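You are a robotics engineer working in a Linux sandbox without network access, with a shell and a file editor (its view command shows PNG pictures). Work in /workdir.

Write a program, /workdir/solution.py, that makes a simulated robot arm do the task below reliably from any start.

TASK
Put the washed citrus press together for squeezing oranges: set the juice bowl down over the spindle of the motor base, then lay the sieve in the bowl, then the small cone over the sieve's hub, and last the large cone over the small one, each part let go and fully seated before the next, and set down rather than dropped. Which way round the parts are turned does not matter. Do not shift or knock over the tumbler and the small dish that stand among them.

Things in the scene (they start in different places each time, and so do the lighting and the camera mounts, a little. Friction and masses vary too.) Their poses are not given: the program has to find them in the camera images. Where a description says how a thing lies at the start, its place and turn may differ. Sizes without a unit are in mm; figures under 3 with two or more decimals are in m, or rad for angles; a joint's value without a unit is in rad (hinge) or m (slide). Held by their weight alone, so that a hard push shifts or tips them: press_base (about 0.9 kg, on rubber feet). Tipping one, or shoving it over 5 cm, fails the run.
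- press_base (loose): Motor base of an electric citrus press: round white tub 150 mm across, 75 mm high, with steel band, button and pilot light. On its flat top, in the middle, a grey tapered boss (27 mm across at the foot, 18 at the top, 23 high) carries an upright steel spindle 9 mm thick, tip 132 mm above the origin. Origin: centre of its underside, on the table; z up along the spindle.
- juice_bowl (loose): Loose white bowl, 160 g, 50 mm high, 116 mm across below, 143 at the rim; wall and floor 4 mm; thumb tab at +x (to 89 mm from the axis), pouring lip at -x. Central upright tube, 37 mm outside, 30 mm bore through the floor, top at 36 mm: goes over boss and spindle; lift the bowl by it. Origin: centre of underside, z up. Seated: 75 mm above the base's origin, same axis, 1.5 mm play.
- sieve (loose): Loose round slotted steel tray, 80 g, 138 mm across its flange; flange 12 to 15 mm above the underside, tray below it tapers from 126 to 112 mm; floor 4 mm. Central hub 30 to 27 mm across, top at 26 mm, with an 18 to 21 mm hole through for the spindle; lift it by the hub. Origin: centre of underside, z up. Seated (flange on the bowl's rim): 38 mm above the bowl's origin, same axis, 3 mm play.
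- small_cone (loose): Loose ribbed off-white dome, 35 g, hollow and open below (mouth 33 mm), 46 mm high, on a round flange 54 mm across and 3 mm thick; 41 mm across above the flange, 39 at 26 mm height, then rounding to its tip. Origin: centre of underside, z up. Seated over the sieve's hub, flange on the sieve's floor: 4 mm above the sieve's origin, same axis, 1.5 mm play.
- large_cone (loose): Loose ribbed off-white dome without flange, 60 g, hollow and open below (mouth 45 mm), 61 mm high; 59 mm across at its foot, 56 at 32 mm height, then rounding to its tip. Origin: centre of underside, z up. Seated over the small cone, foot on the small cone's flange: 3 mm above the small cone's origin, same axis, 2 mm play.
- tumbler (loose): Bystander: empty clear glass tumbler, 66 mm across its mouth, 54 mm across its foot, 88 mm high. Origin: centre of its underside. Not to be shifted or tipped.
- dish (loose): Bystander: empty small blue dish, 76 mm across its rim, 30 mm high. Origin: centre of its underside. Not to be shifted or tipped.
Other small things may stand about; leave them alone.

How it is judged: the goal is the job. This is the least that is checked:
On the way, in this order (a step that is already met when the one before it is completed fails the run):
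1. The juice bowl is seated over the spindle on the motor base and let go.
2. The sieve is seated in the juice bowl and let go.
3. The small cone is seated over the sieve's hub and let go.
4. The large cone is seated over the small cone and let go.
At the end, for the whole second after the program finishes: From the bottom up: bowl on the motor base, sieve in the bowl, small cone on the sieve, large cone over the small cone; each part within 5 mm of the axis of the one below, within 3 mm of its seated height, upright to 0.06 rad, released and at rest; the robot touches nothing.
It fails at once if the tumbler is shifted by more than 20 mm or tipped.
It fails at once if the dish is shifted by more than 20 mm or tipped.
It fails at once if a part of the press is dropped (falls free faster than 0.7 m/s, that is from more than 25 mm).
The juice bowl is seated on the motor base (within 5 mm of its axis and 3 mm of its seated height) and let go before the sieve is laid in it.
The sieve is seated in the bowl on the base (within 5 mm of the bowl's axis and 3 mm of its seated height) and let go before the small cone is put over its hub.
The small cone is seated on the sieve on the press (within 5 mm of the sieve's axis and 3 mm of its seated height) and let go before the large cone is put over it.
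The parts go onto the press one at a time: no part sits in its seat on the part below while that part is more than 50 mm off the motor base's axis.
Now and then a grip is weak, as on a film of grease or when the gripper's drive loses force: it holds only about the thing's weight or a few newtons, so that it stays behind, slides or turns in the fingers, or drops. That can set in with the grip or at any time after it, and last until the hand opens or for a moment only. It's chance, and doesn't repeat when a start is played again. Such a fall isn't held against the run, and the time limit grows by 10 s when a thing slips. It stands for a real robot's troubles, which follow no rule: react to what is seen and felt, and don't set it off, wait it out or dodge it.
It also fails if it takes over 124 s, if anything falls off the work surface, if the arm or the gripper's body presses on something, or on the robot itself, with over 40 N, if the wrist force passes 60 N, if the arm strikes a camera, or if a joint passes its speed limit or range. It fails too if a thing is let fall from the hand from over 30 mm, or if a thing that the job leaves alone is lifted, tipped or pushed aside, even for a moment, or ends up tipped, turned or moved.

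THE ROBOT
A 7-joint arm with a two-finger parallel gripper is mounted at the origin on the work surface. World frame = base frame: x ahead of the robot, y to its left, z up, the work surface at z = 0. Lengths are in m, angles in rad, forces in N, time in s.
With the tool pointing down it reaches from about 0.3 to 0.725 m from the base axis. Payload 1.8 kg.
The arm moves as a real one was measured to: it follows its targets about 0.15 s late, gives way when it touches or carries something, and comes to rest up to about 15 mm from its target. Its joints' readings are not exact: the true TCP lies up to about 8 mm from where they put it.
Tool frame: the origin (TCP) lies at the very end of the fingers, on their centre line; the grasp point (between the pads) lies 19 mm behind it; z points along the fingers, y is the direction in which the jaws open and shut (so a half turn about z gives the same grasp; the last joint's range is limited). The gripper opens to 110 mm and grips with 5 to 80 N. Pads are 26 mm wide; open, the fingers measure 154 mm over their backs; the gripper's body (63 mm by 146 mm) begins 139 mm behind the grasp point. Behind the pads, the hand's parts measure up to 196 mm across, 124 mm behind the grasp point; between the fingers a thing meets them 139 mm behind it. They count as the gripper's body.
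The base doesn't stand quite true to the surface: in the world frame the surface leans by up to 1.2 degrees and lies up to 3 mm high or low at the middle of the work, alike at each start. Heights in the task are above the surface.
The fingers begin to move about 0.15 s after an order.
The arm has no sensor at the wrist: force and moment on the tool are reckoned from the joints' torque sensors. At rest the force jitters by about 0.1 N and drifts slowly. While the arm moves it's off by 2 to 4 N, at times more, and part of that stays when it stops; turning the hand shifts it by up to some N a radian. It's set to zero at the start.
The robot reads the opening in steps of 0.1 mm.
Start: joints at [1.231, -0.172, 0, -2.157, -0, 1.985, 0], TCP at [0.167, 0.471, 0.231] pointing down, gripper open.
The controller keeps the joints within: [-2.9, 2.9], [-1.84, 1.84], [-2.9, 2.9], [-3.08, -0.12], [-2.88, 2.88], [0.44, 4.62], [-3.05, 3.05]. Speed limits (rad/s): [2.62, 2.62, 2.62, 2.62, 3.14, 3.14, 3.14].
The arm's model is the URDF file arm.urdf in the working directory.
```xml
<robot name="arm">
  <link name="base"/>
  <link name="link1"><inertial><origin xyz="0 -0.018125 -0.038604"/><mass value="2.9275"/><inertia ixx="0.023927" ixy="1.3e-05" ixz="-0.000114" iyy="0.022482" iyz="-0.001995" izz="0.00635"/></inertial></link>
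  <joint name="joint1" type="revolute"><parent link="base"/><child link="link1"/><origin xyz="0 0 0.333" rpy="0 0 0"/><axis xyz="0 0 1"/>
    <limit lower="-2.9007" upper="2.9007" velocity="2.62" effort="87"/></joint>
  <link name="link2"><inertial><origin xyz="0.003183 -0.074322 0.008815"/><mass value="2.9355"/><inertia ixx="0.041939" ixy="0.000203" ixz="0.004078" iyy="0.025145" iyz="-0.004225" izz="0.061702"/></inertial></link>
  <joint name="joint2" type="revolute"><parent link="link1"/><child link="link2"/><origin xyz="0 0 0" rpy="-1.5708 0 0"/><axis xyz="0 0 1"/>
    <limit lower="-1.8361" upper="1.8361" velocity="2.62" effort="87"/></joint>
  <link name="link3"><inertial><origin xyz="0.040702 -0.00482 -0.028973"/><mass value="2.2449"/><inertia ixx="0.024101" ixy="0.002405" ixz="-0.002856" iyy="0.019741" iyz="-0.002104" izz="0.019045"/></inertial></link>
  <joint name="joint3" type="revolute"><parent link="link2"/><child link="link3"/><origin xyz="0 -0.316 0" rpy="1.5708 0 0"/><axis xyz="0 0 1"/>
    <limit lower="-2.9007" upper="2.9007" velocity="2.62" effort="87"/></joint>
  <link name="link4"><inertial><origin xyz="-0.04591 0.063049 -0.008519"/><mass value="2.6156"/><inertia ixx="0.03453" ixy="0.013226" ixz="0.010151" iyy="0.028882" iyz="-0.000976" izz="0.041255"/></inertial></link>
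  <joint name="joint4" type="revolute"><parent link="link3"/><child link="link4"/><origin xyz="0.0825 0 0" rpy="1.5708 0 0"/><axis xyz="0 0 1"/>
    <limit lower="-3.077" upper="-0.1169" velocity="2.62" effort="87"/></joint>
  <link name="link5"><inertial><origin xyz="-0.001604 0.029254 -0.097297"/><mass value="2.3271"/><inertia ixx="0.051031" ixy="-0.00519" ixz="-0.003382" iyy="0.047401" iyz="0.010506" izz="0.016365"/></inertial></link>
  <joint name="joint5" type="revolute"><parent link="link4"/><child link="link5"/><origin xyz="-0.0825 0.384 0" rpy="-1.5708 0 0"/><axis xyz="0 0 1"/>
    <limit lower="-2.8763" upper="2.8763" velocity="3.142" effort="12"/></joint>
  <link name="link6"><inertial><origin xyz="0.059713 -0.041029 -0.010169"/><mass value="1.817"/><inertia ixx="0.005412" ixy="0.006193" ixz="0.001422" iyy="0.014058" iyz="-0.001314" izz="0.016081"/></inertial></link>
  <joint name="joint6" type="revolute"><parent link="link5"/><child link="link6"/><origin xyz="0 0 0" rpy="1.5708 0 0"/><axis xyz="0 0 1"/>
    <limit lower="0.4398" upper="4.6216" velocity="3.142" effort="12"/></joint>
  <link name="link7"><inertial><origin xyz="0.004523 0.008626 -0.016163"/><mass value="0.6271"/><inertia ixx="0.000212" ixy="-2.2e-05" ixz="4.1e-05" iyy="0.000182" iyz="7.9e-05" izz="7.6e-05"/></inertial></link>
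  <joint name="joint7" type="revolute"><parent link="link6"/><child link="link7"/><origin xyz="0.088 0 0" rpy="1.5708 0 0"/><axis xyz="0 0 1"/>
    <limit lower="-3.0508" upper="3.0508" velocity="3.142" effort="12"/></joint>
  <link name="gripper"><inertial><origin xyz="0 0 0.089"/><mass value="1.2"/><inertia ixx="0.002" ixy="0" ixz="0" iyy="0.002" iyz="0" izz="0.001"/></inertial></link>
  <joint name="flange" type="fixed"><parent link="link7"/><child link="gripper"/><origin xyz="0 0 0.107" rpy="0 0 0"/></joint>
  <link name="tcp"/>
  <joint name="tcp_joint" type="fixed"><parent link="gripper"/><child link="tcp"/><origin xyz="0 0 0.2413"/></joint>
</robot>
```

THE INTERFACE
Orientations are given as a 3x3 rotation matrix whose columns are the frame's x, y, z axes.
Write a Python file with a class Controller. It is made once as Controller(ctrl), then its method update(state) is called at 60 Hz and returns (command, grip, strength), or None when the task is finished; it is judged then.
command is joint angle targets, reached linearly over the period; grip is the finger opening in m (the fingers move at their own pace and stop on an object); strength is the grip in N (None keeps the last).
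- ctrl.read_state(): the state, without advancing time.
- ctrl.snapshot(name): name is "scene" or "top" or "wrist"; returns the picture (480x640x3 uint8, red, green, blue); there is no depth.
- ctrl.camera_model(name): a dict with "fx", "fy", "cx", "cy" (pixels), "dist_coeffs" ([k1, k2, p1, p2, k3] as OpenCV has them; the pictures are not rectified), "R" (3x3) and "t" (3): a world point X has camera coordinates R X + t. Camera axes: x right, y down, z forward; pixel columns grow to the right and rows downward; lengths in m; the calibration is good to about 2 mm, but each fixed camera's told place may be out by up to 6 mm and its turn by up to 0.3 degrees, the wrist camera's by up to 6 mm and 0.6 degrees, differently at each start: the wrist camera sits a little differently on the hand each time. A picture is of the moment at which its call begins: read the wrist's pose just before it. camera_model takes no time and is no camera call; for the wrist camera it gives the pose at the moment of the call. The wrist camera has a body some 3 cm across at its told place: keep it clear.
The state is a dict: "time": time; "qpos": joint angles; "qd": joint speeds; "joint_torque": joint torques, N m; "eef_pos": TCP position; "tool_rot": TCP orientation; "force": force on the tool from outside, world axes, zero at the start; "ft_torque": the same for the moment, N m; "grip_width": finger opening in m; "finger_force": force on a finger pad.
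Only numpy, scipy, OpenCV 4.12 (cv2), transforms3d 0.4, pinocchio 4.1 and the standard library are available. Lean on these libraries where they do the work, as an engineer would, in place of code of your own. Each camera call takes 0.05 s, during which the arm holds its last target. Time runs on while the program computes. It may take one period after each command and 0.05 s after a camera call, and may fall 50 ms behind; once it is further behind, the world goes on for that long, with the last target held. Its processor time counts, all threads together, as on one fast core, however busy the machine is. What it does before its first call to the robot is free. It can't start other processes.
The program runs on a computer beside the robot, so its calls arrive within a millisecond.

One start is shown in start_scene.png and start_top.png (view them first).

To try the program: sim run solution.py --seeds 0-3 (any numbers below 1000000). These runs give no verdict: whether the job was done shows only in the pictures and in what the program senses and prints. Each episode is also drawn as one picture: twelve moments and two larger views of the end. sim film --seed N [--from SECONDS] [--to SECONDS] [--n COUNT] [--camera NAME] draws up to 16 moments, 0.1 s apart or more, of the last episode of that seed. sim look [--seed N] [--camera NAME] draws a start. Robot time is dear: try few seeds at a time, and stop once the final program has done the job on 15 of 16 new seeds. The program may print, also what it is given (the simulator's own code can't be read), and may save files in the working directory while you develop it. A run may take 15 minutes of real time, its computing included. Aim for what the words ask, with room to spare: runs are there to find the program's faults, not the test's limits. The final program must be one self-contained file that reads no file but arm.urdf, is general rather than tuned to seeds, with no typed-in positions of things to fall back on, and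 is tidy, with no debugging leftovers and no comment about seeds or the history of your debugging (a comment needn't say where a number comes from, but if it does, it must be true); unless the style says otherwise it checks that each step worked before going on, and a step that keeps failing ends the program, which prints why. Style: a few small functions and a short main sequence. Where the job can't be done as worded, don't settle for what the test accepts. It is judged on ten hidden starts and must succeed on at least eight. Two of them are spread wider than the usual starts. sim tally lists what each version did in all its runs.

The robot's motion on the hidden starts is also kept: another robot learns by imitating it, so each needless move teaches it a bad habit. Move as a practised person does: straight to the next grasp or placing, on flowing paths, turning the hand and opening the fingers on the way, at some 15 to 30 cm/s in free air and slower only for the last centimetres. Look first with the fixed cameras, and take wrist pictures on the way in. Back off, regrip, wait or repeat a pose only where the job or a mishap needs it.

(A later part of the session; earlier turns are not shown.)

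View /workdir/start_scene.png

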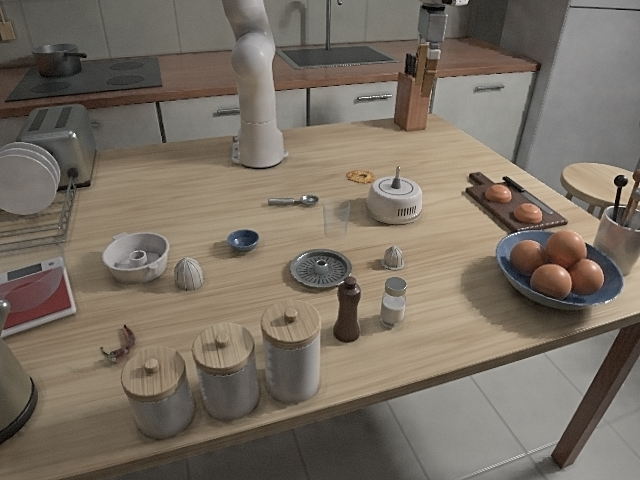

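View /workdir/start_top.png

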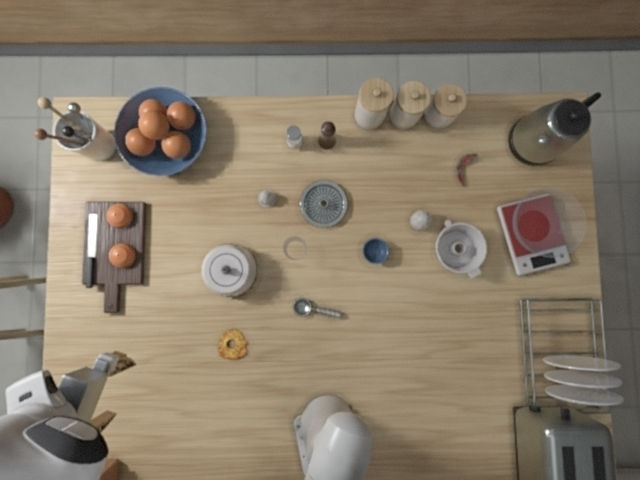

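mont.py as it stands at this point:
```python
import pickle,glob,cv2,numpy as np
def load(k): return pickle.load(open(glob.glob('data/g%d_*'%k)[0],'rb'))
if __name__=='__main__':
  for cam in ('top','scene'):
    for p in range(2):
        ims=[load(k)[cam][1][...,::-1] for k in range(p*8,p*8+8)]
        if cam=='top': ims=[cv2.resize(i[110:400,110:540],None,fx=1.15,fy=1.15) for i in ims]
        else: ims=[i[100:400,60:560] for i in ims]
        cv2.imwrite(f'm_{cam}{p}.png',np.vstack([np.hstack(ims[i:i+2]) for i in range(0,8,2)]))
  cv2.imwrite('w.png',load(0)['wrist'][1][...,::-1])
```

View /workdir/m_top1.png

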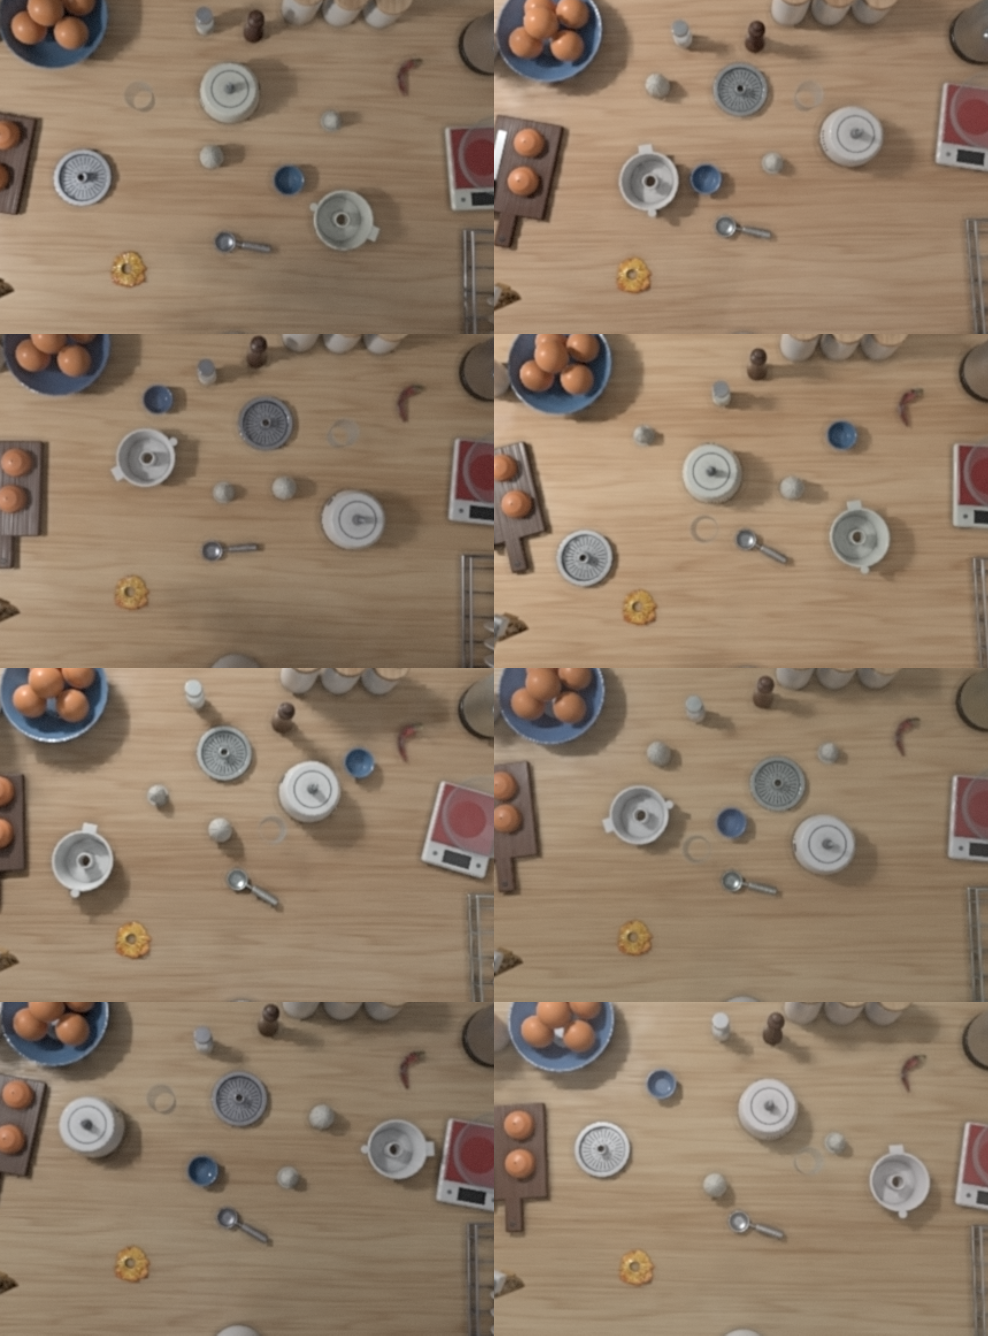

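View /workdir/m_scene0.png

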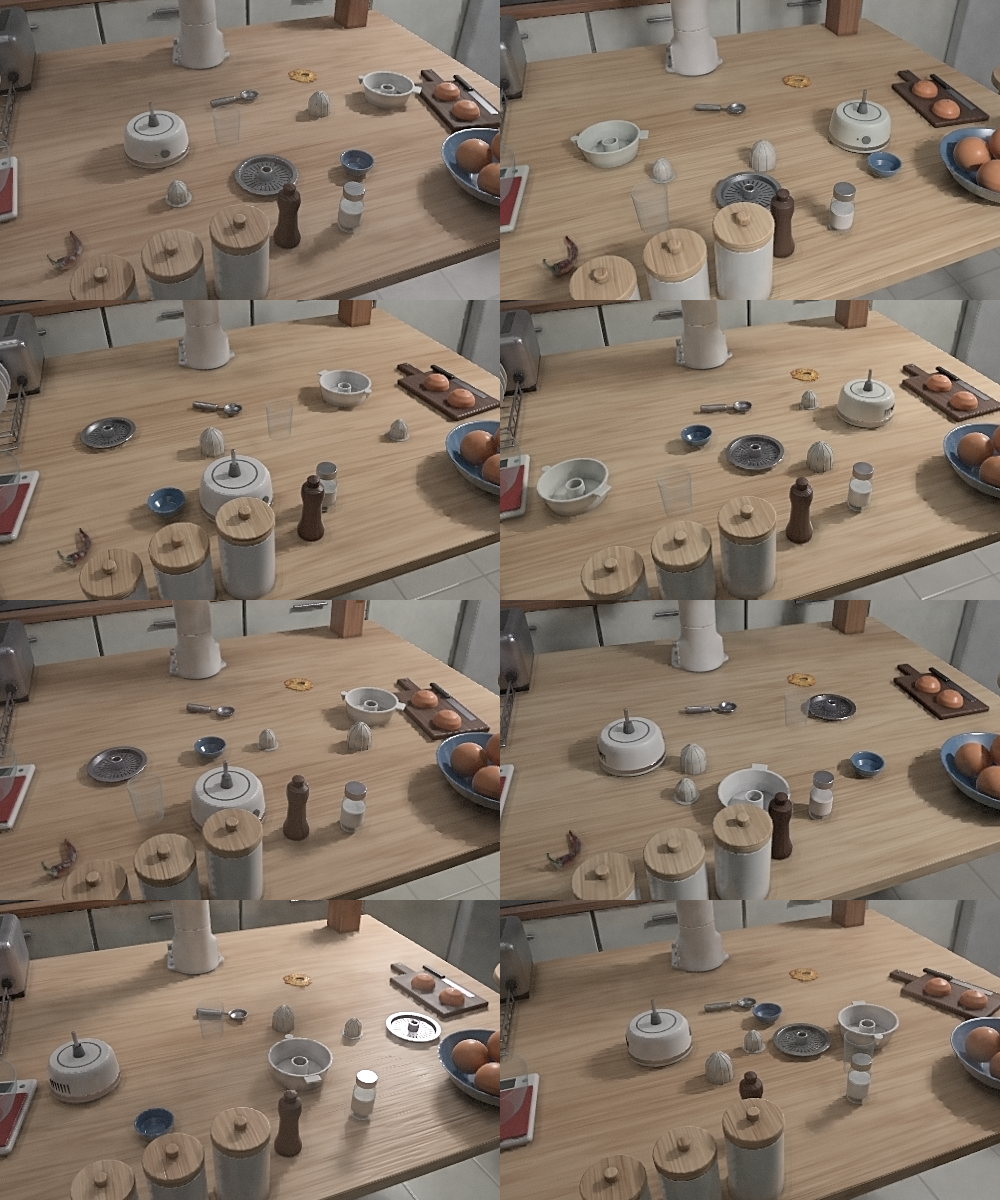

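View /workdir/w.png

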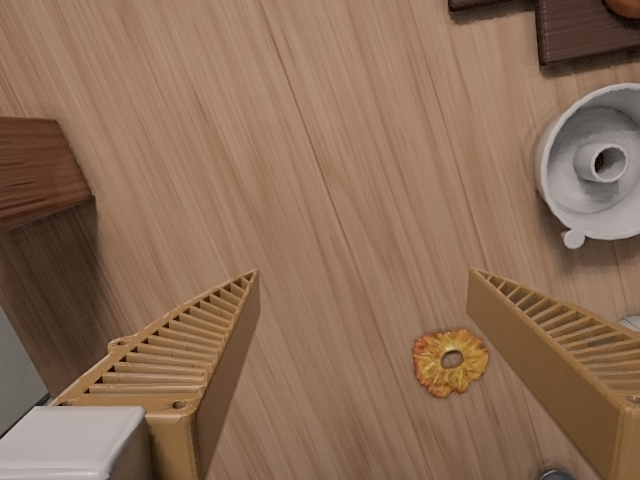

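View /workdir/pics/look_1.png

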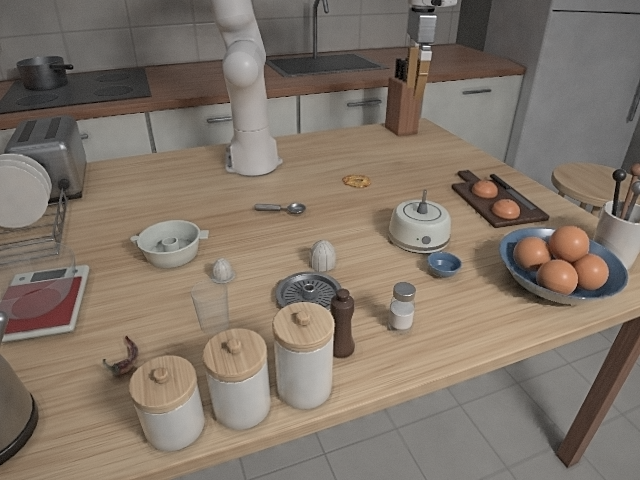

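```bash
cd /workdir; cat > t1.py <<'E'
from mont import *
np.set_printoptions(precision=4,suppress=True)
for k in range(6):
    d=load(k); st=d['st']; m=d['wrist'][0]
    c=-m['R'].T@m['t']; print(st['tool_rot'].T@(c-st['eef_pos']), (st['tool_rot'].T@m['R'].T).ravel(), m['fx'],m['cx'],m['cy'],m['dist_coeffs'][0])
    for n in('top','scene'): m=d[n][0]; print('   ',n,-m['R'].T@m['t'],m['fx'])
out=[]
for k in (0,2,6,7,12,15):
    d=load(k); r=[]
    for n in('top','scene'):
        im=cv2.GaussianBlur(d[n][1].astype(np.float32),(0,0),.7)+4
        g=np.log(im[...,0]/im[...,2]); med=np.median(g[200:320,200:440]); print(k,n,med)
        r.append(np.clip(128+(med-g)*300,0,255)[100:380,80:560])
    out.append(np.hstack(r))
cv2.imwrite('a.png',np.vstack(out).astype(np.uint8))
cv2.imwrite('b.png',np.vstack([np.hstack([load(k+j)['wrist'][1][220:480,100:600,::-1] for j in range(3)]) for k in (1,4,7,10)]))
E
python t1.py
```

View /workdir/a.png

View /workdir/b.png

```text
[ 0.0769 -0.0195 -0.2213] [-0.0001 -0.9714 -0.2377  1.     -0.     -0.0005  0.0005 -0.2377  0.9714] 439.0585782821822 323.08540083916796 238.15094205618618 -0.016811002378136593
    top [0.3979 0.036  1.1719] 411.28926216946917
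    scene [ 1.3513 -0.2665  0.669 ] 459.65815696229015
[ 0.0769 -0.0195 -0.2213] [-0.0002 -0.9714 -0.2377  1.     -0.     -0.0005  0.0005 -0.2377  0.9714] 439.0585782821822 323.08540083916796 238.15094205618618 -0.016811002378136593
    top [0.3801 0.0469 1.1926] 411.28926216946917
    scene [ 1.3544 -0.2886  0.631 ] 459.65815696229015
[ 0.0769 -0.0195 -0.2213] [-0.0002 -0.9713 -0.2377  1.     -0.     -0.0005  0.0005 -0.2377  0.9713] 439.0585782821822 323.08540083916796 238.15094205618618 -0.016811002378136593
    top [0.3915 0.064  1.1977] 411.28926216946917
    scene [ 1.3707 -0.2606  0.6549] 459.65815696229015
[ 0.0769 -0.0195 -0.2213] [-0.0001 -0.9714 -0.2377  1.     -0.     -0.0005  0.0005 -0.2377  0.9714] 439.0585782821822 323.08540083916796 238.15094205618618 -0.016811002378136593
    top [0.4045 0.0472 1.1991] 411.28926216946917
    scene [ 1.3699 -0.276   0.6564] 459.65815696229015
[ 0.0769 -0.0195 -0.2213] [-0.0002 -0.9714 -0.2377  1.     -0.     -0.0005  0.0005 -0.2377  0.9714] 439.0585782821822 323.08540083916796 238.15094205618618 -0.016811002378136593
    top [0.3812 0.0339 1.1963] 411.28926216946917
    scene [ 1.3675 -0.2509  0.6556] 459.65815696229015
[ 0.0769 -0.0195 -0.2213] [-0.0002 -0.9714 -0.2376  1.     -0.     -0.0005  0.0005 -0.2376  0.9714] 439.0585782821822 323.08540083916796 238.15094205618618 -0.016811002378136593
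    top [0.3902 0.0586 1.1836] 411.28926216946917
    scene [ 1.3577 -0.2789  0.6552] 459.65815696229015
0 top 0.334827
0 scene 0.2890316
2 top 0.3616318
2 scene 0.32438284
6 top 0.33956563
6 scene 0.29156858
7 top 0.33486617
7 scene 0.325194
12 top 0.3474707
12 scene 0.29650122
15 top 0.3235076
15 scene 0.27909052
```

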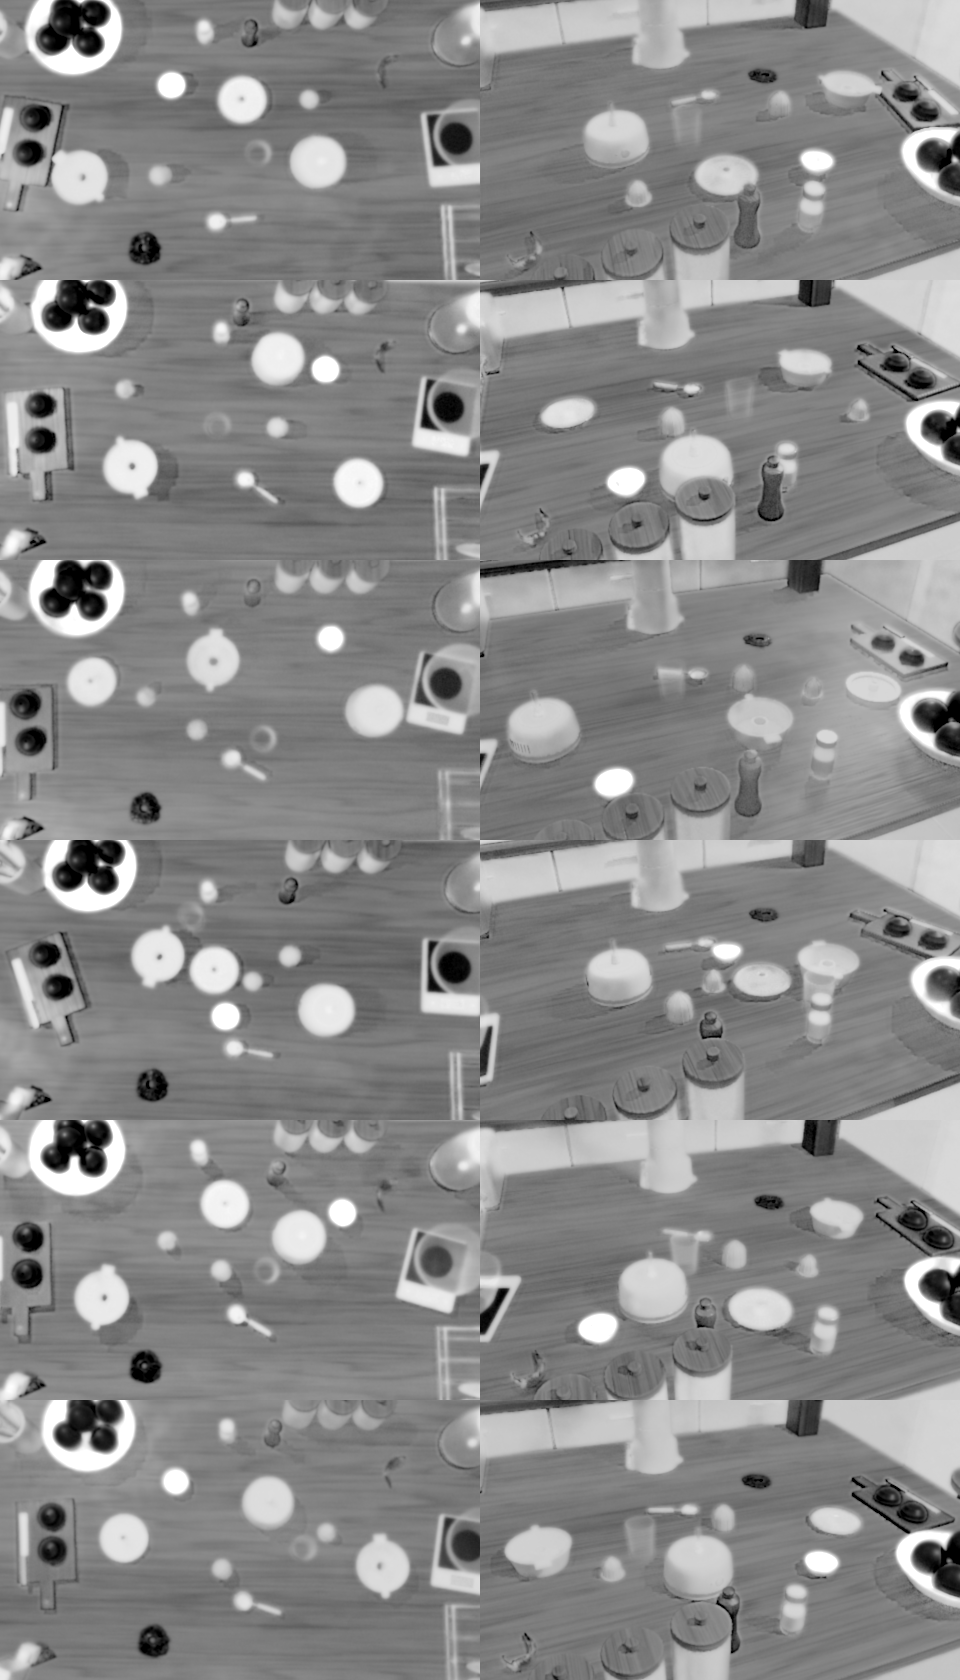

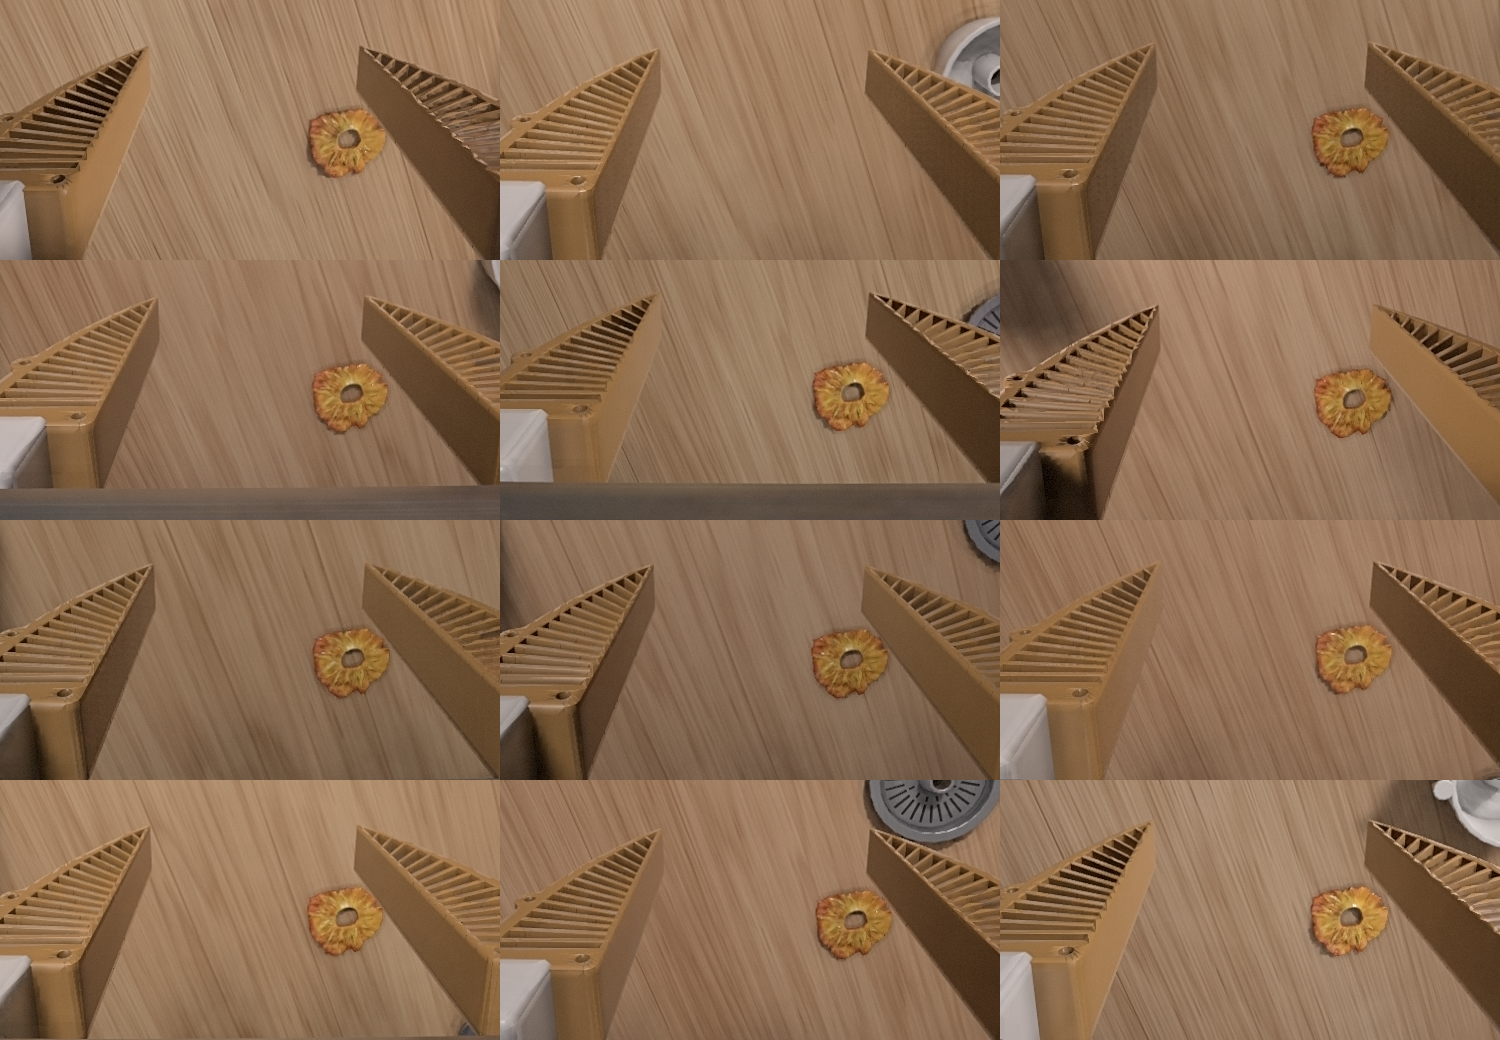

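```bash
cd /workdir; cat > vis.py <<'E'
import numpy as np, cv2
from itertools import permutations
MM=1e-3
PROFILES={ # (radius, height) mm
 'base':[(73,0),(75,10),(75,50),(70,66),(60,75)],
 'bowl':[(58,0),(71.5,50)],
 'sieve':[(56,0),(69,12),(69,15)],
 'small':[(27,0),(27,3),(19.5,26),(15,37),(8,44),(1,46)],
 'large':[(29.5,0),(28,32),(22,48),(12,58),(1,61)],
 'tumbler':[(27,0),(33,88)],
}
class View:
    def __init__(s,model,rgb):
        s.K=np.array([[model['fx'],0,model['cx']],[0,model['fy'],model['cy']],[0,0,1]])
        s.dist=np.asarray(model['dist_coeffs'],float); s.R=model['R']; s.t=model['t']; s.rgb=rgb
        lg=np.log(cv2.GaussianBlur(rgb.astype(np.float32),(0,0),.7)+4)
        s.warm=lg[...,0]-lg[...,2]; s.lum=lg[...,1]
    @property
    def eye(s): return -s.R.T@s.t
    def project(s,P):
        c=np.asarray(P)@s.R.T+s.t; u=c[...,:2]/c[...,2:]
        r2=(u*u).sum(-1,keepdims=True)
        return u*(1+s.dist[0]*r2)*s.K[[0,1],[0,1]]+s.K[:2,2]
    def lift(s,px,z):
        u=cv2.undistortPoints(np.asarray(px,float).reshape(-1,1,2),s.K,s.dist).reshape(-1,2)
        d=np.c_[u,np.ones(len(u))]@s.R
        return s.eye+d*((z-s.eye[2])/d[:,2:])
def sample(img,px):
    p=px.astype(np.float32).reshape(-1,px.shape[-2],2)
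    return cv2.remap(img,p,None,cv2.INTER_LINEAR,borderMode=cv2.BORDER_REPLICATE).reshape(px.shape[:-1])
def outline(view,name,pos,n=48):
    a=np.linspace(0,2*np.pi,n,endpoint=False); nrm=np.c_[np.cos(a),np.sin(a)]
    P=np.concatenate([np.c_[nrm*r,np.full(n,z)] for r,z in PROFILES[name]])*MM+pos
    hull=cv2.convexHull(view.project(P).astype(np.float32))[:,0]
    hull=np.vstack([hull,hull[:1]]); s=np.r_[0,np.cumsum(np.linalg.norm(np.diff(hull,axis=0),axis=1))]
    t=np.linspace(0,s[-1],n,endpoint=False); p=np.c_[np.interp(t,s,hull[:,0]),np.interp(t,s,hull[:,1])]
    d=np.roll(p,-1,0)-np.roll(p,1,0); d/=np.linalg.norm(d,axis=1,keepdims=True)
    return p,np.c_[d[:,1],-d[:,0]]
def match(view,name,pos,reach):
    p,n=outline(view,name,pos)
    r=np.arange(-reach,reach+.1,.75); sh=np.stack(np.meshgrid(r,r),-1).reshape(-1,1,2)
    sc=(sample(view.grey,p-1.5*n+sh)-sample(view.grey,p+1.5*n+sh)).mean(1)
    k=sc.argmax(); return sc[k],sh[k,0]
def prep(view):
    g=np.stack(np.meshgrid(np.linspace(.3,.65,20),np.linspace(-.35,.35,30),[0]),-1).reshape(1,-1,3)
    wood=np.median(sample(view.warm,view.project(g)))
    view.raw=1-view.warm/wood
    view.grey=np.clip(view.raw,0,1)
def candidates(top,radius,z,count):
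    r=radius*top.K[0,0]/(top.eye[2]-z); m=int(r+5); d=np.hypot(*np.mgrid[-m:m+1,-m:m+1])
    i=(d<r-1); o=(d>r+1)&(d<r+5)
    img=np.clip(top.raw,0,.8)*(top.raw<1.7)
    resp=cv2.filter2D(img,-1,(i/i.sum()-o/o.sum()).astype(np.float32))
    v,u=np.nonzero((resp==cv2.dilate(resp,np.ones((m,m))))&(resp>.1))
    P=top.lift(np.c_[u,v],z); rad=np.hypot(P[:,0],P[:,1])
    ok=(rad>.25)&(rad<.78)&(P[:,0]>.1)
    order=np.argsort(-resp[v,u][ok])[:count]
    return P[ok][order]*[1,1,0]
def score(top,scene,name,pos):
    s1,sh=match(top,name,pos,4.5)
    pos=top.lift(top.project(pos)+sh,0)[0]
    s2,sh2=match(scene,name,pos,7.5)
    return s1,s2,pos,sh2
E
cat > t2.py <<'E'
from mont import *; from vis import *; import time
np.set_printoptions(precision=2,suppress=True)
for k in range(16):
    d=load(k); t=time.time(); top=View(*d['top']); sc=View(*d['scene']); prep(top); prep(sc); print('--',k)
    for names,r,z,c in ((('base','bowl','sieve'),.072,.04,4),(('small','large'),.028,.02,5)):
        for P in candidates(top,r,z,c):
            S=[score(top,sc,n,P) for n in names]
            print(P[:2],' | '.join('%s %.2f %.2f %s'%(n,s[0],s[1],s[3]) for n,s in zip(names,S)))
    print(time.time()-t)
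E
python t2.py
```

```text
-- 0
[ 0.63 -0.  ] base 0.30 0.09 [2.25 7.5 ] | bowl 0.47 0.25 [-3.75 -5.25] | sieve 0.70 0.48 [-0.75 -6.  ]
[ 0.45 -0.21] base 0.51 0.38 [-1.5 -7.5] | bowl 0.45 0.18 [-4.5 -7.5] | sieve 0.37 0.14 [ 6.75 -6.  ]
[0.42 0.44] base 0.34 0.18 [-0.75  3.  ] | bowl 0.50 0.28 [-1.5 -3. ] | sieve 0.34 0.12 [ 6.  -7.5]
[ 0.43 -0.58] base 0.09 0.08 [-1.5  -0.75] | bowl 0.11 0.15 [-0.75  7.5 ] | sieve 0.13 0.12 [-1.5 -6. ]
[0.29 0.07] small 0.50 0.26 [ 0.  -7.5] | large 0.41 0.17 [ 0.75 -7.5 ]
[ 0.63 -0.2 ] small 0.53 0.46 [-1.5 -7.5] | large 0.30 0.21 [-4.5  -6.75]
[0.42 0.23] small 0.33 0.23 [-1.5 -7.5] | large 0.35 0.22 [-0.75 -3.  ]
[ 0.41 -0.55] small 0.35 0.16 [ 0. -3.] | large 0.40 0.16 [2.25 2.25]
[0.18 0.62] small 0.33 0.02 [-2.25 -7.5 ] | large 0.29 0.01 [-7.5  -0.75]
0.07768988609313965
-- 1
[ 0.66 -0.04] base 0.29 0.09 [-3.75 -7.5 ] | bowl 0.50 0.13 [-1.5 -6. ] | sieve 0.64 0.32 [-3.  3.]
[0.55 0.29] base 0.40 0.34 [-2.25  2.25] | bowl 0.42 0.31 [-0.75 -3.  ] | sieve 0.39 0.16 [-6.   -0.75]
[ 0.4 -0.3] base 0.40 0.23 [-2.25  6.75] | bowl 0.52 0.48 [-3.   1.5] | sieve 0.38 0.17 [-0.75  2.25]
[ 0.42 -0.56] base 0.10 0.09 [-5.25 -3.  ] | bowl 0.11 0.08 [-1.5  4.5] | sieve 0.11 0.12 [7.5 6. ]
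[0.32 0.04] small 0.55 0.29 [-3.  -1.5] | large 0.44 0.21 [-3.   -2.25]
[0.57 0.02] small 0.38 0.29 [-2.25 -5.25] | large 0.39 0.36 [-2.25  0.75]
[ 0.53 -0.19] small 0.39 0.41 [-3.75  1.5 ] | large 0.29 0.16 [-5.25  7.5 ]
[0.18 0.62] small 0.42 0.01 [-0.75 -3.75] | large 0.33 0.01 [-2.25  2.25]
[ 0.43 -0.5 ] small 0.39 0.18 [-4.5 -7.5] | large 0.44 0.13 [-6.   7.5]
0.058008670806884766
-- 2
[ 0.35 -0.33] base 0.31 0.24 [-7.5 -7.5] | bowl 0.56 0.25 [-3.75 -3.75] | sieve 0.70 0.44 [ 3.   -3.75]
[ 0.7 -0.1] base 0.56 0.29 [ 0.   -5.25] | bowl 0.45 0.16 [ 0.  -7.5] | sieve 0.35 0.07 [ 4.5  -6.75]
[0.39 0.31] base 0.44 0.22 [-3.  6.] | bowl 0.57 0.35 [0. 0.] | sieve 0.39 0.19 [ 1.5 -7.5]
[ 0.46 -0.58] base 0.11 0.09 [-2.25  4.5 ] | bowl 0.12 0.09 [6. 3.] | sieve 0.10 0.13 [0.  7.5]
[ 0.35 -0.01] small 0.52 0.25 [ 2.25 -6.  ] | large 0.40 0.18 [ 1.5  -6.75]
[ 0.5 -0.1] small 0.43 0.25 [ 0.75 -7.5 ] | large 0.45 0.28 [ 0.75 -3.75]
[0.6  0.34] small 0.40 0.30 [-1.5 -1.5] | large 0.24 0.15 [ 2.25 -2.25]
[0.18 0.61] small 0.37 0.01 [ 5.25 -6.  ] | large 0.33 0.01 [-2.25 -6.75]
[ 0.48 -0.53] small 0.36 0.17 [ 1.5 -1.5] | large 0.43 0.16 [0.   5.25]
0.05636715888977051
-- 3
[ 0.55 -0.02] base 0.27 0.23 [ 1.5 -3. ] | bowl 0.43 0.24 [-0.75 -0.75] | sieve 0.59 0.43 [ 3.  -1.5]
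[0.48 0.32] base 0.35 0.23 [0.75 1.5 ] | bowl 0.35 0.24 [ 0.75 -3.  ] | sieve 0.40 0.09 [-5.25  0.  ]
[ 0.57 -0.42] base 0.33 0.21 [3.75 2.25] | bowl 0.47 0.37 [ 3.75 -4.5 ] | sieve 0.28 0.09 [ 7.5 -7.5]
[ 0.42 -0.58] base 0.08 0.10 [-0.75 -7.5 ] | bowl 0.10 0.10 [3.  7.5] | sieve 0.11 0.12 [ 2.25 -0.75]
[0.64 0.11] small 0.45 0.24 [ 0.75 -7.5 ] | large 0.43 0.21 [ 0.75 -1.5 ]
[0.35 0.02] small 0.43 0.24 [ 3.   -3.75] | large 0.37 0.17 [ 1.5  -5.25]
[0.39 0.2 ] small 0.40 0.27 [1.5 1.5] | large 0.32 0.16 [-0.75  6.  ]
[ 0.41 -0.55] small 0.38 0.14 [3.  1.5] | large 0.43 0.16 [5.25 7.5 ]
[0.17 0.61] small 0.37 0.01 [-3.75  2.25] | large 0.31 0.01 [-2.25  1.5 ]
0.0553128719329834
-- 4
[ 0.45 -0.29] base 0.29 0.20 [-7.5  -6.75] | bowl 0.48 0.20 [-7.5 -3. ] | sieve 0.63 0.45 [ 0.   -3.75]
[ 0.69 -0.1 ] base 0.55 0.31 [-0.75 -4.5 ] | bowl 0.46 0.19 [-0.75 -7.5 ] | sieve 0.36 0.08 [ 3.75 -7.5 ]
[0.44 0.38] base 0.36 0.21 [0.   5.25] | bowl 0.49 0.27 [ 0.75 -0.75] | sieve 0.35 0.18 [ 7.5 -7.5]
[ 0.41 -0.53] base 0.06 0.07 [-6.  -7.5] | bowl 0.10 0.09 [-2.25 -6.  ] | sieve 0.11 0.13 [-3.75 -1.5 ]
[0.31 0.01] small 0.51 0.25 [ 0.75 -5.25] | large 0.42 0.18 [ 0.   -6.75]
[0.56 0.28] small 0.38 0.20 [-0.75 -7.5 ] | large 0.36 0.24 [-0.75 -2.25]
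[0.48 0.06] small 0.39 0.30 [ 0.75 -1.5 ] | large 0.35 0.16 [ 0.   -2.25]
[0.18 0.62] small 0.37 0.01 [ 0.75 -6.75] | large 0.32 0.01 [ 0.75 -2.25]
[ 0.41 -0.5 ] small 0.36 0.15 [-3.75  0.  ] | large 0.43 0.15 [-4.5   5.25]
0.055624961853027344
-- 5
[0.41 0.26] base 0.29 0.21 [-1.5  -3.75] | bowl 0.42 0.23 [ 0.   -2.25] | sieve 0.63 0.35 [-2.25 -0.75]
[ 0.71 -0.06] base 0.52 0.23 [-1.5  3. ] | bowl 0.57 0.33 [-0.75 -2.25] | sieve 0.36 0.04 [ 7.5  -6.75]
[ 0.46 -0.27] base 0.54 0.42 [-1.5  -3.75] | bowl 0.44 0.32 [-2.25 -7.5 ] | sieve 0.35 0.22 [ 6.75 -7.5 ]
[ 0.12 -0.66] base 0.14 0.06 [-7.5 -7.5] | bowl 0.16 0.13 [-5.25 -7.5 ] | sieve 0.19 0.26 [-3.75 -7.5 ]
[ 0.32 -0.  ] small 0.55 0.27 [-3.  -4.5] | large 0.44 0.19 [-1.5  -5.25]
[ 0.54 -0.14] small 0.45 0.25 [ 0.75 -3.75] | large 0.45 0.36 [-0.75 -3.  ]
[ 0.63 -0.18] small 0.49 0.45 [-1.5  -2.25] | large 0.31 0.18 [-0.75 -3.75]
[0.18 0.6 ] small 0.43 0.03 [6.75 2.25] | large 0.35 0.02 [7.5  2.25]
[ 0.44 -0.55] small 0.39 0.15 [-2.25 -0.75] | large 0.47 0.15 [-3.75  6.75]
0.0567171573638916
-- 6
[0.57 0.42] base 0.24 0.24 [-0.75 -3.75] | bowl 0.38 0.14 [7.5  0.75] | sieve 0.55 0.45 [1.5 1.5]
[0.63 0.08] base 0.41 0.19 [0.  4.5] | bowl 0.44 0.27 [ 1.5  -0.75] | sieve 0.29 0.11 [ 0.75 -7.5 ]
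[ 0.5  -0.38] base 0.46 0.29 [ 1.5  -3.75] | bowl 0.36 0.26 [ 1.5 -7.5] | sieve 0.28 0.17 [ 0.   -3.75]
[ 0.47 -0.56] base 0.09 0.08 [ 0.  -4.5] | bowl 0.11 0.09 [6. 0.] | sieve 0.11 0.14 [-7.5  7.5]
[0.36 0.02] small 0.47 0.30 [ 1.5  -3.75] | large 0.41 0.22 [ 2.25 -4.5 ]
[0.44 0.12] small 0.40 0.17 [ 1.5  -5.25] | large 0.38 0.16 [ 1.5  -0.75]
[0.52 0.27] small 0.35 0.14 [1.5 1.5] | large 0.26 0.10 [1.5 0. ]
[ 0.69 -0.24] small 0.26 0.39 [ 6.75 -7.5 ] | large 0.29 0.27 [-6.  -7.5]
[ 0.46 -0.62] small 0.29 0.14 [4.5 0. ] | large 0.34 0.14 [1.5 6. ]
0.0549778938293457
-- 7
[0.54 0.1 ] base 0.28 0.12 [-3.75 -7.5 ] | bowl 0.42 0.20 [ 0.75 -2.25] | sieve 0.70 0.47 [ 2.25 -2.25]
[0.57 0.26] base 0.42 0.19 [-1.5  4.5] | bowl 0.60 0.31 [ 3.   -0.75] | sieve 0.41 0.09 [ 2.25 -7.5 ]
[ 0.43 -0.21] base 0.54 0.33 [ 0.75 -4.5 ] | bowl 0.50 0.26 [ 0.75 -7.5 ] | sieve 0.38 0.16 [ 7.5 -7.5]
[ 0.46 -0.57] base 0.11 0.10 [ 0.   -5.25] | bowl 0.11 0.10 [6.75 7.5 ] | sieve 0.11 0.12 [3. 3.]
[ 0.59 -0.11] small 0.49 0.20 [ 3.  -7.5] | large 0.51 0.28 [ 1.5 -4.5]
[ 0.51 -0.01] small 0.54 0.38 [ 0.75 -3.  ] | large 0.40 0.17 [0.75 3.75]
[0.33 0.04] small 0.41 0.19 [-1.5  -6.75] | large 0.35 0.13 [-2.25 -6.75]
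[0.18 0.61] small 0.39 0.02 [5.25 2.25] | large 0.29 0.01 [3.  1.5]
[ 0.47 -0.51] small 0.37 0.16 [ 2.25 -1.5 ] | large 0.45 0.15 [3.  4.5]
0.05581188201904297
-- 8
[0.44 0.38] base 0.34 0.22 [ 0.75 -0.75] | bowl 0.55 0.23 [5.25 3.  ] | sieve 0.69 0.48 [2.25 3.75]
[0.66 0.03] base 0.41 0.25 [1.5  0.75] | bowl 0.42 0.21 [ 0.75 -4.5 ] | sieve 0.36 0.11 [ 1.5 -4.5]
[ 0.35 -0.25] base 0.40 0.18 [4.5 6. ] | bowl 0.48 0.30 [1.5 0. ] | sieve 0.30 0.13 [-7.5 -7.5]
[ 0.42 -0.58] base 0.09 0.13 [-2.25 -6.75] | bowl 0.11 0.11 [1.5  0.75] | sieve 0.13 0.12 [ 1.5  -0.75]
[0.29 0.03] small 0.53 0.27 [ 3.  -1.5] | large 0.42 0.20 [ 2.25 -2.25]
[0.5  0.07] small 0.42 0.22 [ 1.5  -3.75] | large 0.43 0.24 [1.5  2.25]
[ 0.59 -0.23] small 0.41 0.36 [ 1.5  -0.75] | large 0.27 0.17 [-0.75  0.  ]
[ 0.4  -0.55] small 0.37 0.21 [ 2.25 -7.5 ] | large 0.41 0.15 [ 0.75 -7.5 ]
[0.17 0.61] small 0.34 0.02 [5.25 3.  ] | large 0.26 0.01 [7.5 7.5]
0.0551602840423584
-- 9
[ 0.68 -0.  ] base 0.27 0.18 [-0.75 -5.25] | bowl 0.45 0.15 [ 1.5 -3. ] | sieve 0.58 0.39 [-0.75 -5.25]
[ 0.55 -0.28] base 0.49 0.32 [-0.75 -6.  ] | bowl 0.39 0.21 [ 0.  -7.5] | sieve 0.32 0.14 [ 7.5 -6. ]
[0.45 0.23] base 0.45 0.21 [-3.   4.5] | bowl 0.52 0.38 [-1.5 -1.5] | sieve 0.35 0.14 [-0.75 -7.5 ]
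[ 0.48 -0.57] base 0.09 0.07 [ 0.  -7.5] | bowl 0.10 0.09 [ 5.25 -3.  ] | sieve 0.10 0.14 [-1.5  3. ]
[0.34 0.04] small 0.53 0.30 [ 0. -6.] | large 0.45 0.22 [ 0.   -6.75]
[ 0.49 -0.08] small 0.46 0.43 [-0.75 -3.75] | large 0.36 0.18 [-2.25  3.75]
[0.7  0.21] small 0.34 0.26 [1.5 0. ] | large 0.34 0.29 [-2.25 -3.  ]
[0.19 0.61] small 0.38 0.00 [-5.25  2.25] | large 0.32 0.00 [-6.    2.25]
[ 0.5  -0.52] small 0.36 0.17 [-1.5  -2.25] | large 0.40 0.16 [-3.   4.5]
0.05718493461608887
-- 10
[ 0.64 -0.05] base 0.30 0.18 [ 0.75 -4.5 ] | bowl 0.46 0.16 [ 5.25 -1.5 ] | sieve 0.60 0.41 [ 3.75 -3.  ]
[ 0.41 -0.28] base 0.53 0.33 [ 1.5  -2.25] | bowl 0.46 0.26 [ 2.25 -7.5 ] | sieve 0.35 0.14 [ 7.5 -6. ]
[0.55 0.24] base 0.43 0.18 [0.75 6.  ] | bowl 0.50 0.33 [3.75 0.  ] | sieve 0.35 0.16 [ 3.75 -7.5 ]
[ 0.43 -0.61] base 0.08 0.07 [-3.  0.] | bowl 0.11 0.10 [ 5.25 -0.75] | sieve 0.11 0.13 [0.  4.5]
[ 0.49 -0.11] small 0.46 0.29 [ 2.25 -7.5 ] | large 0.48 0.32 [ 2.25 -2.25]
[0.33 0.07] small 0.46 0.23 [ 3.75 -3.  ] | large 0.38 0.17 [ 3.75 -3.75]
[0.47 0.04] small 0.44 0.35 [ 2.25 -0.75] | large 0.38 0.15 [3.  7.5]
[ 0.44 -0.55] small 0.38 0.17 [1.5  0.75] | large 0.46 0.15 [-0.75  7.5 ]
[0.17 0.61] small 0.33 0.01 [-6.75 -6.75] | large 0.29 0.00 [-7.5  -6.75]
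0.05737590789794922
-- 11
[0.33 0.39] base 0.31 0.24 [-0.75 -2.25] | bowl 0.46 0.25 [1.5 0. ] | sieve 0.63 0.44 [1.5 1.5]
[0.54 0.09] base 0.37 0.29 [-1.5  0. ] | bowl 0.44 0.23 [-1.5  -5.25] | sieve 0.40 0.12 [-3. -3.]
[ 0.38 -0.28] base 0.38 0.22 [-0.75  4.5 ] | bowl 0.49 0.40 [-1.5 -1.5] | sieve 0.34 0.12 [ 7.5 -4.5]
[ 0.42 -0.6 ] base 0.08 0.07 [-2.25 -7.5 ] | bowl 0.10 0.10 [2.25 3.  ] | sieve 0.09 0.13 [-1.5   2.25]
[ 0.37 -0.  ] small 0.50 0.28 [ 0.  -4.5] | large 0.42 0.21 [-0.75 -4.5 ]
[0.75 0.06] small 0.47 0.11 [-3.75 -7.5 ] | large 0.37 0.16 [-6.75 -4.5 ]
[ 0.5  -0.12] small 0.39 0.26 [-0.75 -7.5 ] | large 0.39 0.28 [-0.75 -2.25]
[0.64 0.26] small 0.41 0.35 [-0.75  1.5 ] | large 0.26 0.18 [2.25 1.5 ]
[0.17 0.61] small 0.35 0.01 [5.25 6.75] | large 0.31 0.01 [6.75 7.5 ]
0.055982351303100586
-- 12
[0.68 0.05] base 0.31 0.26 [-0.75 -7.5 ] | bowl 0.53 0.27 [-1.5   3.75] | sieve 0.63 0.59 [0.  1.5]
[ 0.58 -0.16] base 0.51 0.44 [-0.75 -0.75] | bowl 0.44 0.31 [ 0.   -6.75] | sieve 0.36 0.24 [ 5.25 -0.75]
[0.41 0.39] base 0.37 0.15 [-6.75  1.5 ] | bowl 0.58 0.49 [0.  4.5] | sieve 0.39 0.45 [-0.75 -6.  ]
[ 0.42 -0.53] base 0.12 0.07 [ 0.   -5.25] | bowl 0.12 0.09 [1.5 4.5] | sieve 0.13 0.11 [7.5 7.5]
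[0.37 0.02] small 0.64 0.19 [ 0.   -0.75] | large 0.55 0.13 [-0.75 -1.5 ]
[0.49 0.06] small 0.43 0.30 [ 0.75 -3.75] | large 0.46 0.44 [-0.75  2.25]
[0.57 0.22] small 0.42 0.40 [-0.75  3.  ] | large 0.30 0.17 [0.   2.25]
[0.18 0.61] small 0.41 0.02 [-3.  6.] | large 0.34 0.01 [-3.  6.]
[ 0.43 -0.47] small 0.38 0.19 [ 0.  -7.5] | large 0.44 0.16 [-6.   7.5]
0.055565595626831055
-- 13
[ 0.6  -0.09] base 0.28 0.25 [-4.5  -5.25] | bowl 0.45 0.23 [-3.  -1.5] | sieve 0.57 0.57 [-0.75 -3.75]
[ 0.44 -0.2 ] base 0.49 0.36 [-1.5  -3.75] | bowl 0.47 0.36 [-2.25 -7.5 ] | sieve 0.39 0.20 [ 6.75 -6.75]
[0.52 0.25] base 0.47 0.23 [-3.75  6.  ] | bowl 0.50 0.42 [-0.75  0.  ] | sieve 0.34 0.23 [-1.5 -7.5]
[ 0.43 -0.6 ] base 0.11 0.07 [-0.75 -7.5 ] | bowl 0.11 0.10 [4.5  0.75] | sieve 0.11 0.14 [0.   0.75]
[0.36 0.03] small 0.56 0.31 [-1.5 -4.5] | large 0.46 0.23 [-2.25 -6.  ]
[ 0.68 -0.22] small 0.44 0.44 [-0.75 -5.25] | large 0.29 0.20 [-1.5 -6. ]
[0.68 0.21] small 0.38 0.21 [-4.5 -7.5] | large 0.37 0.31 [-3.  -1.5]
[0.18 0.61] small 0.42 0.01 [-6.75 -6.  ] | large 0.36 0.01 [-6.75  3.  ]
[ 0.43 -0.54] small 0.40 0.18 [ 0.  -1.5] | large 0.45 0.16 [-1.5  4.5]
0.05816912651062012
-- 14
[0.63 0.02] base 0.31 0.10 [ 0.  -7.5] | bowl 0.51 0.19 [-0.75  0.75] | sieve 0.64 0.50 [ 0.   -0.75]
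[ 0.51 -0.37] base 0.44 0.20 [5.25 2.25] | bowl 0.50 0.43 [ 0.75 -3.  ] | sieve 0.33 0.12 [ 4.5 -3. ]
[0.55 0.38] base 0.39 0.32 [-1.5  0. ] | bowl 0.38 0.28 [-0.75 -4.5 ] | sieve 0.41 0.14 [-6.  -1.5]
[ 0.12 -0.66] base 0.11 0.09 [-6.  -7.5] | bowl 0.15 0.18 [ 0.  -7.5] | sieve 0.19 0.27 [-0.75 -6.  ]
[ 0.43 -0.11] small 0.52 0.38 [-0.75 -1.5 ] | large 0.41 0.17 [-2.25 -1.5 ]
[ 0.59 -0.19] small 0.41 0.21 [ 3.  -7.5] | large 0.47 0.32 [ 0. -3.]
[0.33 0.04] small 0.52 0.27 [ 0.   -3.75] | large 0.43 0.20 [ 0.  -4.5]
[0.17 0.62] small 0.41 0.01 [-6. -6.] | large 0.35 0.00 [-6. -6.]
[ 0.41 -0.5 ] small 0.37 0.17 [-1.5   0.75] | large 0.45 0.15 [-3.    6.75]
0.05524754524230957
-- 15
[0.5  0.36] base 0.31 0.26 [ 0. -3.] | bowl 0.49 0.28 [3.75 0.75] | sieve 0.60 0.51 [1.5 1.5]
[ 0.61 -0.05] base 0.41 0.36 [-1.5  -2.25] | bowl 0.42 0.30 [-2.25 -6.75] | sieve 0.37 0.21 [ 0.  -7.5]
[ 0.44 -0.37] base 0.33 0.27 [0.75 3.75] | bowl 0.48 0.51 [ 0.75 -2.25] | sieve 0.32 0.14 [ 6.  -1.5]
[ 0.39 -0.6 ] base 0.10 0.10 [-3.75 -2.25] | bowl 0.13 0.11 [3.   3.75] | sieve 0.12 0.13 [-1.5  7.5]
[0.33 0.02] small 0.54 0.31 [ 0. -3.] | large 0.47 0.22 [ 0.  -4.5]
[0.42 0.08] small 0.41 0.34 [ 0.   -5.25] | large 0.41 0.37 [0. 0.]
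[ 0.53 -0.22] small 0.38 0.42 [-0.75 -2.25] | large 0.28 0.18 [ 0. -3.]
[0.18 0.61] small 0.40 0.02 [ 3. -6.] | large 0.32 0.01 [7.5 6. ]
[ 0.41 -0.54] small 0.38 0.16 [-0.75  0.75] | large 0.43 0.15 [-3.    6.75]
0.05562186241149902
```

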